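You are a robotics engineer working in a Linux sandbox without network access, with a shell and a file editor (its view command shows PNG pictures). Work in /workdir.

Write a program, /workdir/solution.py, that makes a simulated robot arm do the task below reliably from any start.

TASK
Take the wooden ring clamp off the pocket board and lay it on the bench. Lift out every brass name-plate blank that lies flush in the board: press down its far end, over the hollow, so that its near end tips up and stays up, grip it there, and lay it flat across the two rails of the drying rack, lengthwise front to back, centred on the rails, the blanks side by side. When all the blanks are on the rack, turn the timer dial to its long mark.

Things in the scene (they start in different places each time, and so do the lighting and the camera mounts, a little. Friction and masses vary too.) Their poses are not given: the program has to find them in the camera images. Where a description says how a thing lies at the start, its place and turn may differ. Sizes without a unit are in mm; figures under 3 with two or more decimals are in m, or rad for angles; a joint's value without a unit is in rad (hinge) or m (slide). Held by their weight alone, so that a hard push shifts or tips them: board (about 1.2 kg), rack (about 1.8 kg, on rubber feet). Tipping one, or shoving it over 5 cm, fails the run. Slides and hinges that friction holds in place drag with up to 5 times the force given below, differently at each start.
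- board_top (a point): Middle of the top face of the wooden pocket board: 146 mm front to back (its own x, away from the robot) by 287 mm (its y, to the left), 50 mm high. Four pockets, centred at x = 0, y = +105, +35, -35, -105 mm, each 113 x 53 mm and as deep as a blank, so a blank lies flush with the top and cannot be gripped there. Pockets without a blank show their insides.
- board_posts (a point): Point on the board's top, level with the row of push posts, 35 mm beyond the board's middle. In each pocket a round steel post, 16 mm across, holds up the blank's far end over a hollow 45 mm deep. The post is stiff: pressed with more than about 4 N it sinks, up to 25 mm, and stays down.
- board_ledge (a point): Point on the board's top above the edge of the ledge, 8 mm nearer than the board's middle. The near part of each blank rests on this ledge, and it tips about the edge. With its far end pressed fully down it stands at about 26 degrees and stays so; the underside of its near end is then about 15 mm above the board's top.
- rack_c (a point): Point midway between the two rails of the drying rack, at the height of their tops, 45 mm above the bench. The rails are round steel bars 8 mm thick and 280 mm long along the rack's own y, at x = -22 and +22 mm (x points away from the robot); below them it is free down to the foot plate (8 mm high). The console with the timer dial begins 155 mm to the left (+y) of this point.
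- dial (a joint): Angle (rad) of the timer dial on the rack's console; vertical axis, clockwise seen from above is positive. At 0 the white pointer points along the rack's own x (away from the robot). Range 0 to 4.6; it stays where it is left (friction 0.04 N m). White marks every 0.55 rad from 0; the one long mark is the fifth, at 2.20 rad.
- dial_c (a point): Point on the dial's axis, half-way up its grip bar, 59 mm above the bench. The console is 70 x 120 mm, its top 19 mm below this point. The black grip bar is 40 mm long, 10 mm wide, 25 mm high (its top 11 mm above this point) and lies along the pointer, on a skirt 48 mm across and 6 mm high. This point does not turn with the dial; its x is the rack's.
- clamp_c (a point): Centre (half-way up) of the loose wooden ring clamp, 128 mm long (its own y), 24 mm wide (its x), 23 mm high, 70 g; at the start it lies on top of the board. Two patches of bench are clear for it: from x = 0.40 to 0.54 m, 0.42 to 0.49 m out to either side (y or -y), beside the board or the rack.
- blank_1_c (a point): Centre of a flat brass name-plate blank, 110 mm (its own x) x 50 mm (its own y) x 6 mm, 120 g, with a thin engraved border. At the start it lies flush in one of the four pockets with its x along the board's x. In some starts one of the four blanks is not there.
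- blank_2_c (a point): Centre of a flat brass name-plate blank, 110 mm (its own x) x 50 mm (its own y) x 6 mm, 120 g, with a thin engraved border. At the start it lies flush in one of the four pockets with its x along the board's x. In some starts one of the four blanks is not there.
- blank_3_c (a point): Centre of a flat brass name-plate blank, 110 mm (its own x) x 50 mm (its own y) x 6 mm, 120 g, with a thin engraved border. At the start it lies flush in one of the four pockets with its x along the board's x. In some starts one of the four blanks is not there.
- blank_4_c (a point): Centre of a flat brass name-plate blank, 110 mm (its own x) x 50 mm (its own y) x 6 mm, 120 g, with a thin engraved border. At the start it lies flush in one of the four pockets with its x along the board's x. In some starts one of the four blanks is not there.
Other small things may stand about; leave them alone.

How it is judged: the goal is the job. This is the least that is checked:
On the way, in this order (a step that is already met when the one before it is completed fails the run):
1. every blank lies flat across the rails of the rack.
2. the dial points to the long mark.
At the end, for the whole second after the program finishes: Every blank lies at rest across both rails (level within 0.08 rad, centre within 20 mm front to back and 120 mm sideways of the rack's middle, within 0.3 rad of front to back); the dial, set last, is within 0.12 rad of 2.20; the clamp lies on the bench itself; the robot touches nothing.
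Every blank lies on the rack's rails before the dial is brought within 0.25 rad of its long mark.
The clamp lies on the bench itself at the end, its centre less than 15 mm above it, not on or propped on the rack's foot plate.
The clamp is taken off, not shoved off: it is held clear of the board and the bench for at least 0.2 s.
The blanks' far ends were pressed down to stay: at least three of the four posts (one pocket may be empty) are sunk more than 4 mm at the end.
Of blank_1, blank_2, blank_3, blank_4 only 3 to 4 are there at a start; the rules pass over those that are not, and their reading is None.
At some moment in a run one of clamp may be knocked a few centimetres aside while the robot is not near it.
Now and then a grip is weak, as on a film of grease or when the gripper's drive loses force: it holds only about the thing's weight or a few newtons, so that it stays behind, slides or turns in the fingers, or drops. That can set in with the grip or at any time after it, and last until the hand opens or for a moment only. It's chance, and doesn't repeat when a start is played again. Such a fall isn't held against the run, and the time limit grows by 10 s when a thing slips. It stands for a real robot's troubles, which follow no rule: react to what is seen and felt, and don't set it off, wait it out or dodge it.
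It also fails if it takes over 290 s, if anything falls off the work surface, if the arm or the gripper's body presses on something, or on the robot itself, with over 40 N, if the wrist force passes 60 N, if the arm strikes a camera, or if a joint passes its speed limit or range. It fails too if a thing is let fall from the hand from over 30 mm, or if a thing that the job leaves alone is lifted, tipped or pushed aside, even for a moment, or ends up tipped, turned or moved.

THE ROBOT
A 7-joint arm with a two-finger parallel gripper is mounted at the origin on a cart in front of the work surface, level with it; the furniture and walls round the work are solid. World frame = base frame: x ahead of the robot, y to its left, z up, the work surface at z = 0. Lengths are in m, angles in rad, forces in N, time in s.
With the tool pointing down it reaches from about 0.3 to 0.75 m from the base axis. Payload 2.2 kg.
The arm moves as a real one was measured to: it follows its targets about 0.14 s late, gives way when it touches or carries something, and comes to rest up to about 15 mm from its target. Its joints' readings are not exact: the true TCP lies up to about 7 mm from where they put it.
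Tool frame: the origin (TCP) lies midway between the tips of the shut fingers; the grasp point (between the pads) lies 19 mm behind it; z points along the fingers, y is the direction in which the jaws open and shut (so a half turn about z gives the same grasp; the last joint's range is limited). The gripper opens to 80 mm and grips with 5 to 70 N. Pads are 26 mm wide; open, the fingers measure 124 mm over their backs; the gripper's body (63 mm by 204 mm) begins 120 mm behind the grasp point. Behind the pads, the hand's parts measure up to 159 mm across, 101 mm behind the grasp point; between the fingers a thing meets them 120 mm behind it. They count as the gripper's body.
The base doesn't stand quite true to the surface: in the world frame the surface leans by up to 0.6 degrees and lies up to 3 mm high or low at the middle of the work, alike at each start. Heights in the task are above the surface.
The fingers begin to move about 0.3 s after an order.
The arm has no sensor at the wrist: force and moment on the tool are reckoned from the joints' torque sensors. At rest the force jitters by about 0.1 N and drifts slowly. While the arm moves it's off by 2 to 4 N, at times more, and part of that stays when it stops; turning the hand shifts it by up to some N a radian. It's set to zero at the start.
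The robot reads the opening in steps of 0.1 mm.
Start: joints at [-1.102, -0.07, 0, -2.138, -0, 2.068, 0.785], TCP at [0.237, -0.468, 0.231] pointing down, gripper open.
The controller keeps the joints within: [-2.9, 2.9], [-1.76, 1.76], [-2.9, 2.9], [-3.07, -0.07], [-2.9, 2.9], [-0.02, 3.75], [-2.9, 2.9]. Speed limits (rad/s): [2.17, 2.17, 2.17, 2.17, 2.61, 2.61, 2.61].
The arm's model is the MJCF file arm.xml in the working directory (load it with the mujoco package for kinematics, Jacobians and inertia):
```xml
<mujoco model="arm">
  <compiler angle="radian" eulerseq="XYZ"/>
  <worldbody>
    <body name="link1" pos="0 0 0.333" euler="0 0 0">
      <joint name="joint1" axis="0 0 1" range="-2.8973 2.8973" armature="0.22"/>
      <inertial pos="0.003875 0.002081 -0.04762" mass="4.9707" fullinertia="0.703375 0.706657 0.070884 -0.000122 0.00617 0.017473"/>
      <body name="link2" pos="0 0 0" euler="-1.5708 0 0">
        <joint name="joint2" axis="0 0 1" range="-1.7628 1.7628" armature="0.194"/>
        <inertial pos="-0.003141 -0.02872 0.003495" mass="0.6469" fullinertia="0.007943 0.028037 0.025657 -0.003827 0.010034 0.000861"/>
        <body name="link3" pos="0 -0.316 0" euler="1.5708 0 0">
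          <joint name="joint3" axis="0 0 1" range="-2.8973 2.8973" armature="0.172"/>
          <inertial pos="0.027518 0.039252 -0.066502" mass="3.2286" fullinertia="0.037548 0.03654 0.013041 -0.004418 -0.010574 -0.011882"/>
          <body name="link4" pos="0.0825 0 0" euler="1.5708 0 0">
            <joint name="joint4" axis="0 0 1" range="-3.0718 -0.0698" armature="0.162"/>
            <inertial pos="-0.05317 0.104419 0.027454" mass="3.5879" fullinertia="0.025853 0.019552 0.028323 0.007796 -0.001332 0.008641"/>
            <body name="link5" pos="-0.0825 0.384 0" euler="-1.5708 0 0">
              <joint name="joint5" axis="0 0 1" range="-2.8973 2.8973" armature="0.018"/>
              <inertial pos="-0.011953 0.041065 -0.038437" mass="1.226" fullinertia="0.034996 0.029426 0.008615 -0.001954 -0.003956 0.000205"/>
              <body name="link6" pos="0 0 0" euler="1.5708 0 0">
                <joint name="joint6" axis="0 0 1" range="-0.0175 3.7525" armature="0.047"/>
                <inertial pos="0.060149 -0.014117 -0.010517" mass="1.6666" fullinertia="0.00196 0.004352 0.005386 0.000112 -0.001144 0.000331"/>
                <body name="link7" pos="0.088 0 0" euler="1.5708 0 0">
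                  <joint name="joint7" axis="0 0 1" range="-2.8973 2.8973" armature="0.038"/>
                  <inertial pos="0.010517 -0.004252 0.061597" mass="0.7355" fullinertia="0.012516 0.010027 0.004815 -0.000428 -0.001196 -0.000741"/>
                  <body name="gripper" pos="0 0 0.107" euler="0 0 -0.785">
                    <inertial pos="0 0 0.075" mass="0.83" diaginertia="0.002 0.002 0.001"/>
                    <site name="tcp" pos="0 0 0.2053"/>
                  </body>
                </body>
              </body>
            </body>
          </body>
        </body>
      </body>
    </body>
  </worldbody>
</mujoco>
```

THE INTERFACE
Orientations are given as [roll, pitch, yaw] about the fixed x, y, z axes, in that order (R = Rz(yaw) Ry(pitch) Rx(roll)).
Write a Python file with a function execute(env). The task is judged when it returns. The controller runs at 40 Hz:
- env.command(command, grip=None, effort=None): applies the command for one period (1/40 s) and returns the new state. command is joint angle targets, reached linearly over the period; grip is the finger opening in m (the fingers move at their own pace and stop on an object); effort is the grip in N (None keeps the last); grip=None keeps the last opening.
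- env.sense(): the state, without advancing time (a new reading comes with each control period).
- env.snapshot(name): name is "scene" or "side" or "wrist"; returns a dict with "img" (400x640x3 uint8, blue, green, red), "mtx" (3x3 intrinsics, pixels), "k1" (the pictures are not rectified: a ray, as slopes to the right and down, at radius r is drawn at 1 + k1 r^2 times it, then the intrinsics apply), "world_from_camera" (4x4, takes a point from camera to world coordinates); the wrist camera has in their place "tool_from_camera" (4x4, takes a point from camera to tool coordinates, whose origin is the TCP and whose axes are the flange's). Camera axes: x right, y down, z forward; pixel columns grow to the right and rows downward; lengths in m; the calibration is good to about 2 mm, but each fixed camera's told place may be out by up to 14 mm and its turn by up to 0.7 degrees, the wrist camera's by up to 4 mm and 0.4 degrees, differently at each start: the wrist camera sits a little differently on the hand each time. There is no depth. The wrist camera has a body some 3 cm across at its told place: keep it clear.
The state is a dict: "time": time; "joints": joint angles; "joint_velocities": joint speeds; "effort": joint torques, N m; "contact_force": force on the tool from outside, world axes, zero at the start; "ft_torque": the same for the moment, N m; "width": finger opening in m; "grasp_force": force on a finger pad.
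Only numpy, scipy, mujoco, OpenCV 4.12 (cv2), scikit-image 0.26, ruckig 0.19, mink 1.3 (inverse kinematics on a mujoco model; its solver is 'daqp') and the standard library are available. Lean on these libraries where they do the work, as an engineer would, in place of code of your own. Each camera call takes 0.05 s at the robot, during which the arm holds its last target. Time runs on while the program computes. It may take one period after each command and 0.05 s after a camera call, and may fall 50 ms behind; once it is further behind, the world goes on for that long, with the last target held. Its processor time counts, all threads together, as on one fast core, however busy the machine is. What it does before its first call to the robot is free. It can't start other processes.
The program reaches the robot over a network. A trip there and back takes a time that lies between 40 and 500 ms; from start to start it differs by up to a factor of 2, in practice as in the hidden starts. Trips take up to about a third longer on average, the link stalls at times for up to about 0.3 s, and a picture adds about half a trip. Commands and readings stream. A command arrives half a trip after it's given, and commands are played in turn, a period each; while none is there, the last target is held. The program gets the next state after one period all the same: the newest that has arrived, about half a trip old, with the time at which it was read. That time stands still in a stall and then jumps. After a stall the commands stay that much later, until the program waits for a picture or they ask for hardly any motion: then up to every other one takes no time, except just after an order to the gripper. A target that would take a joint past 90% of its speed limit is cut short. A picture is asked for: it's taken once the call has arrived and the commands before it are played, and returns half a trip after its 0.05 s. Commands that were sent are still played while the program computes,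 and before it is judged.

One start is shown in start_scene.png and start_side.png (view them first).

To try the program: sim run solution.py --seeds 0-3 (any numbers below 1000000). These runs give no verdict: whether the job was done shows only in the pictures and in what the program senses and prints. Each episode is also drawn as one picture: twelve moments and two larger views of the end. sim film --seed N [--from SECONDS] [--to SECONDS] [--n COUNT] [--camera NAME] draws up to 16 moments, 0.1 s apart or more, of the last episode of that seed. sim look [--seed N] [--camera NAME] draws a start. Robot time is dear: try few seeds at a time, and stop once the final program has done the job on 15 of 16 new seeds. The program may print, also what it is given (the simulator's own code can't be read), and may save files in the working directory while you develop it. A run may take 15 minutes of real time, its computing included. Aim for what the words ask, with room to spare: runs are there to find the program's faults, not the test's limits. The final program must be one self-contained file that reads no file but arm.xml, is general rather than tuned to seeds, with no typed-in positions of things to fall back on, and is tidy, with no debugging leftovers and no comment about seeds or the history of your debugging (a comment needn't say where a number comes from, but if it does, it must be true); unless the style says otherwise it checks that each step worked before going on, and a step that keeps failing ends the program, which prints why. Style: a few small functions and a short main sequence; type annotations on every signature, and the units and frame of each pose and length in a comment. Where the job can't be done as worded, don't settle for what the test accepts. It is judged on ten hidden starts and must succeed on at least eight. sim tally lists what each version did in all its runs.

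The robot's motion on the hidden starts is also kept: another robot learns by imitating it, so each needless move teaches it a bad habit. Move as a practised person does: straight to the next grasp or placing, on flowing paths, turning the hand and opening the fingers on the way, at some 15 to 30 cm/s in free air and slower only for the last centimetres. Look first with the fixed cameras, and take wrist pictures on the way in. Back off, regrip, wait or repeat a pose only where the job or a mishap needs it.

View /workdir/start_scene.png

View /workdir/start_side.png

```bash
cd /workdir; ls -la; sim --help; sim run --help; sim look --help; sim film --help; nproc; python -V
```

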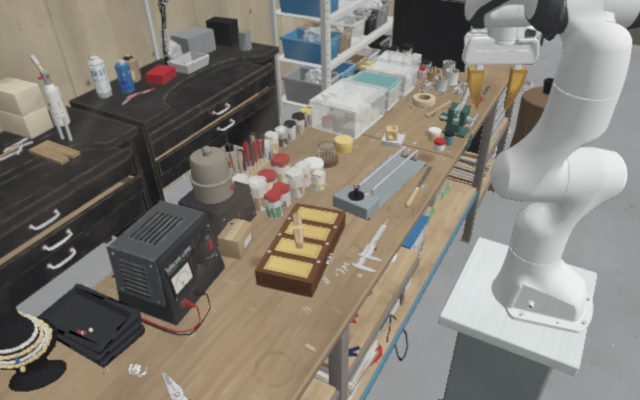

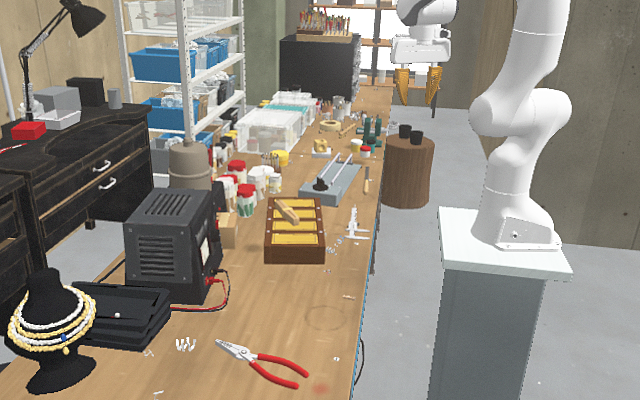

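```text
total 776
drwxr-xr-x  3 agent agent   4096 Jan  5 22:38 .
drwxr-xr-x 23 root  root    4096 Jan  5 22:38 ..
-rw-r--r--  1 agent agent   2534 Jan  1  1970 arm.xml
drwxr-xr-x  2 agent agent   4096 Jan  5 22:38 pics
-rw-r--r--  1 agent agent 324055 Jan  1  1970 start_scene.png
-rw-r--r--  1 agent agent 448124 Jan  1  1970 start_side.png
usage: sim [-h] {run,look,film,tally} ...

positional arguments:
  {run,look,film,tally}

options:
  -h, --help            show this help message and exit
usage: sim run [-h] [--seeds SEEDS] [--film] program

positional arguments:
  program

options:
  -h, --help     show this help message and exit
  --seeds SEEDS
  --film
usage: sim look [-h] [--seed SEED] [--camera CAMERA]

options:
  -h, --help       show this help message and exit
  --seed SEED
  --camera CAMERA
usage: sim film [-h] [--seed SEED] [--from START] [--to STOP] [--n N]
                [--camera CAMERA]

options:
  -h, --help       show this help message and exit
  --seed SEED
  --from START
  --to STOP
  --n N
  --camera CAMERA
4
Python 3.13.15
```

```bash
cd /workdir; for s in 1 2 3; do sim look --seed $s; done; sim look --seed 1 --camera wrist; ls pics; sim tally
```

```text
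picture: /workdir/pics/look_1.png
picture: /workdir/pics/look_2.png
picture: /workdir/pics/look_3.png
picture: /workdir/pics/look_4.png
look_1.png
look_2.png
look_3.png
look_4.png
no runs yet
```

View /workdir/pics/look_1.png

View /workdir/pics/look_2.png

View /workdir/pics/look_3.png

View /workdir/pics/look_4.png

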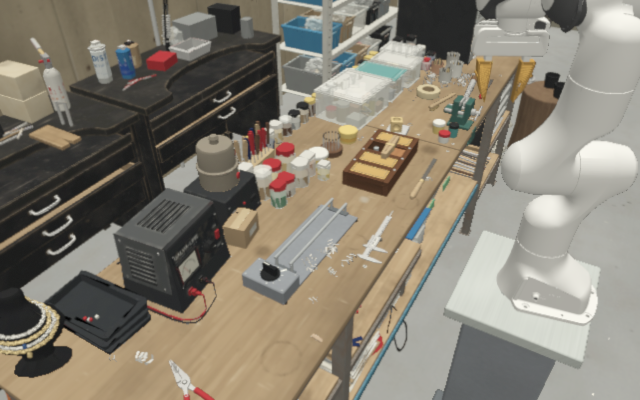

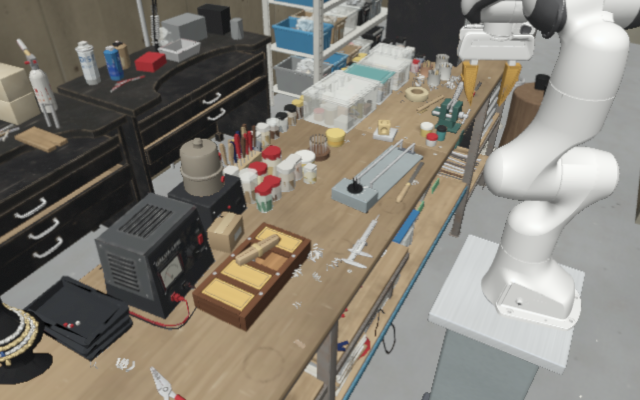

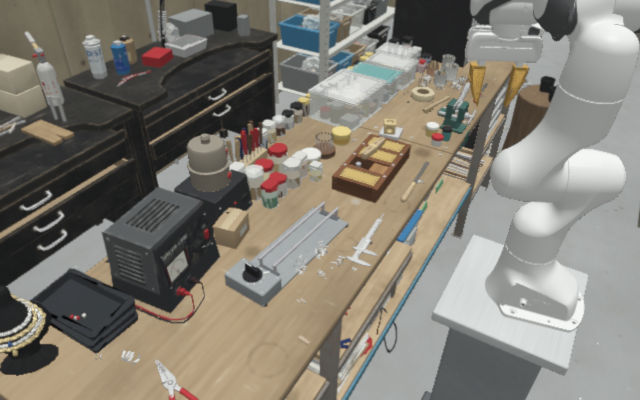

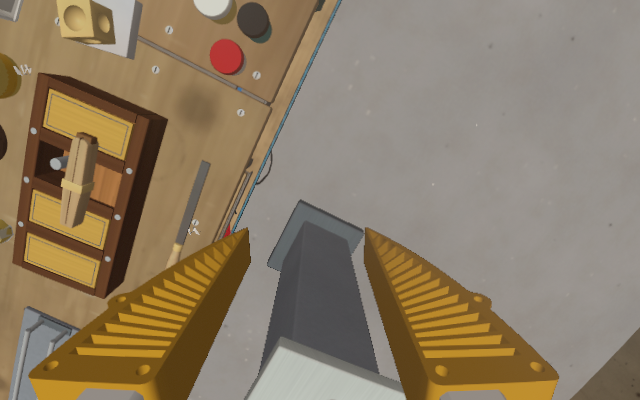

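```bash
cd /workdir; mkdir -p dev data; cat > dev/grab.py <<'E'
import pickle, os, time, numpy as np
def execute(env):
    s=env.sense(); d={'s':s}
    for n in ['scene','side','wrist']:
        d[n]=env.snapshot(n); print(n, env.sense()['time'])
    k=len([f for f in os.listdir('/workdir/data') if f.startswith('start')])
    tag='%08x'%(hash(d['scene']['world_from_camera'].tobytes())&0xffffffff) if hasattr(d['scene']['world_from_camera'],'tobytes') else str(k)
    pickle.dump(d,open(f'/workdir/data/start_{tag}.pkl','wb'))
    print('tag',tag)
    np.set_printoptions(precision=4,suppress=True)
    print(s)
    for n in ['scene','side','wrist']: print({k:v for k,v in d[n].items() if k!='img'})
E
sim run dev/grab.py --seeds 0-1; ls data
```

```text
seed 0: ran (1.67 s)
  peaks (forces smoothed over 0.04 s; joint_speed as a share of its limit): {'wrist_N': 0.06, 'joint_speed': 0.0}
  printed:
    scene 0.1
    side 0.225
    wrist 0.35
    tag e7206565
    {'time': 0.0, 'joints': array([-1.102 , -0.0706,  0.0001, -2.1382, -0.    ,  2.0678,  0.785 ]), 'joint_velocities': array([-0.0009, -0.0003, -0.0007,  0.0004,  0.0007,  0.0015, -0.0001]), 'effort': array([ -0.1983, -27.8771,  -0.2168,  22.5746,   0.5436,   2.3787,
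             0.0176]), 'contact_force': array([0., 0., 0.]), 'ft_torque': array([-0.0038, -0.0025, -0.0058]), 'grasp_force': 0.0, 'width': 0.08046}
    {'mtx': array([[506.0874,   0.    , 320.1072],
           [  0.    , 506.0874, 207.381 ],
           [  0.    ,   0.    ,   1.    ]]), 'k1': -0.02278839780458514, 'world_from_camera': array([[-0.8894, -0.2635,  0.3737, -0.0094],
           [-0.4565,  0.5559, -0.6947,  0.9474],
           [-0.0247, -0.7884, -0.6147,  0.8825],
           [ 0.    ,  0.    ,  0.    ,  1.    ]])}
    {'mtx': array([[547.5285,   0.    , 306.1423],
           [  0.    , 547.5285, 199.0695],
           [  0.    ,   0.    ,   1.    ]]), 'k1': 0.0423314420055862, 'world_from_camera': array([[-0.9878, -0.0484,  0.1483,  0.281 ],
           [-0.1553,  0.3941, -0.9058,  1.3874],
           [-0.0146, -0.9178, -0.3968,  0.663 ],
           [ 0.    ,  0.    ,  0.    ,  1.    ]])}
    {'mtx': array([[287.4207,   0.    , 318.2674],
           [  0.    , 287.4207, 200.7976],
           [  0.    ,   0.    ,   1.    ]]), 'k1': -0.0441579858323092, 'tool_from_camera': array([[-0.    , -0.9596, -0.2812,  0.0828],
           [ 1.    , -0.0003,  0.0009,  0.0065],
           [-0.001 , -0.2812,  0.9596, -0.185 ],
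           [ 0.    ,  0.    ,  0.    ,  1.    ]])}
seed 1: ran (1.76 s)
  peaks (forces smoothed over 0.04 s; joint_speed as a share of its limit): {'wrist_N': 0.06, 'joint_speed': 0.0}
  printed:
    scene 0.1167
    side 0.275
    wrist 0.425
    tag d599d81d
    {'time': 0.0, 'joints': array([-1.102 , -0.0706,  0.    , -2.1382,  0.    ,  2.0679,  0.785 ]), 'joint_velocities': array([-0.0008, -0.    ,  0.0009,  0.0012,  0.0008,  0.0008,  0.0002]), 'effort': array([ -0.1919, -27.8296,  -0.194 ,  22.6312,   0.5859,   2.3969,
             0.0168]), 'contact_force': array([0., 0., 0.]), 'ft_torque': array([ 0.0057, -0.013 ,  0.0039]), 'grasp_force': 0.0, 'width': 0.08046}
    {'mtx': array([[506.0874,   0.    , 320.1072],
           [  0.    , 506.0874, 207.381 ],
           [  0.    ,   0.    ,   1.    ]]), 'k1': -0.02278839780458514, 'world_from_camera': array([[-0.8665, -0.298 ,  0.4004,  0.0103],
           [-0.499 ,  0.5368, -0.6803,  0.9681],
           [-0.0122, -0.7893, -0.6138,  0.8776],
           [ 0.    ,  0.    ,  0.    ,  1.    ]])}
    {'mtx': array([[547.5285,   0.    , 306.1423],
           [  0.    , 547.5285, 199.0695],
           [  0.    ,   0.    ,   1.    ]]), 'k1': 0.0423314420055862, 'world_from_camera': array([[-0.9904, -0.0461,  0.1302,  0.2987],
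           [-0.1377,  0.4059, -0.9035,  1.3916],
           [-0.0112, -0.9127, -0.4084,  0.6873],
           [ 0.    ,  0.    ,  0.    ,  1.    ]])}
    {'mtx': array([[287.4207,   0.    , 318.2674],
           [  0.    , 287.4207, 200.7976],
           [  0.    ,   0.    ,   1.    ]]), 'k1': -0.0441579858323092, 'tool_from_camera': array([[-0.    , -0.9596, -0.2812,  0.0828],
           [ 1.    , -0.0003,  0.0009,  0.0065],
           [-0.001 , -0.2812,  0.9596, -0.185 ],
           [ 0.    ,  0.    ,  0.    ,  1.    ]])}
2 run
start_d599d81d.pkl
start_e7206565.pkl
```

```bash
cd /workdir; sed -i '/np.set_print/,$d' dev/grab.py; time sim run dev/grab.py --seeds 2-23 > dev/grab.log; python - <<'E'
import re,os
t=open('dev/grab.log').read()
for s,tag in re.findall(r'seed (\d+):.*?tag (\w+)',t,re.S)+[('0','e7206565'),('1','d599d81d')]:
    os.rename(f'data/start_{tag}.pkl',f'data/s{s}.pkl')
E
grep wrist\  dev/grab.log | tr '\n' ' '
cat > dev/ortho.py <<'E'
import pickle,cv2,numpy as np
def proj(c,T,P):
    p=(P-T[:3,3])@T[:3,:3]; u=p[...,:2]/p[...,2:]; u=u*(1+c['k1']*(u**2).sum(-1,keepdims=True))
    return u*c['mtx'][0,0]+c['mtx'][:2,2]
def ortho(c,T,z,xr=(.25,.8),yr=(-.6,.6),r=.002):
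    X,Y=np.meshgrid(np.arange(xr[1],xr[0],-r),np.arange(yr[1],yr[0],-r),indexing='ij')
    uv=proj(c,T,np.stack([X,Y,X*0+z],-1)).astype('f4')
    return cv2.remap(c['img'],uv[...,0],uv[...,1],cv2.INTER_CUBIC)
if __name__=='__main__':
  for k in range(2):
    ims=[]
    for s in range(12*k,12*k+12):
        d=pickle.load(open(f'data/s{s}.pkl','rb'))
        ims.append(ortho(d['scene'],d['scene']['world_from_camera'],.045))
    cv2.imwrite(f'pics/o{k}.png',np.vstack([np.hstack(ims[i:i+3]) for i in range(0,12,3)]))
E
python dev/ortho.py
```

View /workdir/pics/o0.png

View /workdir/pics/o1.png

```text
    wrist 0.325     wrist 0.3583     wrist 0.425     wrist 0.3333     wrist 0.3167     wrist 0.35     wrist 0.45     wrist 0.3333     wrist 0.325     wrist 0.3333     wrist 0.3417     wrist 0.3167     wrist 0.4167     wrist 0.3167     wrist 0.3417     wrist 0.3917     wrist 0.4417     wrist 0.4417     wrist 0.3917     wrist 0.3167     wrist 0.3333     wrist 0.3333 

real	0m22.367s
user	0m0.025s
sys	0m0.000s
```

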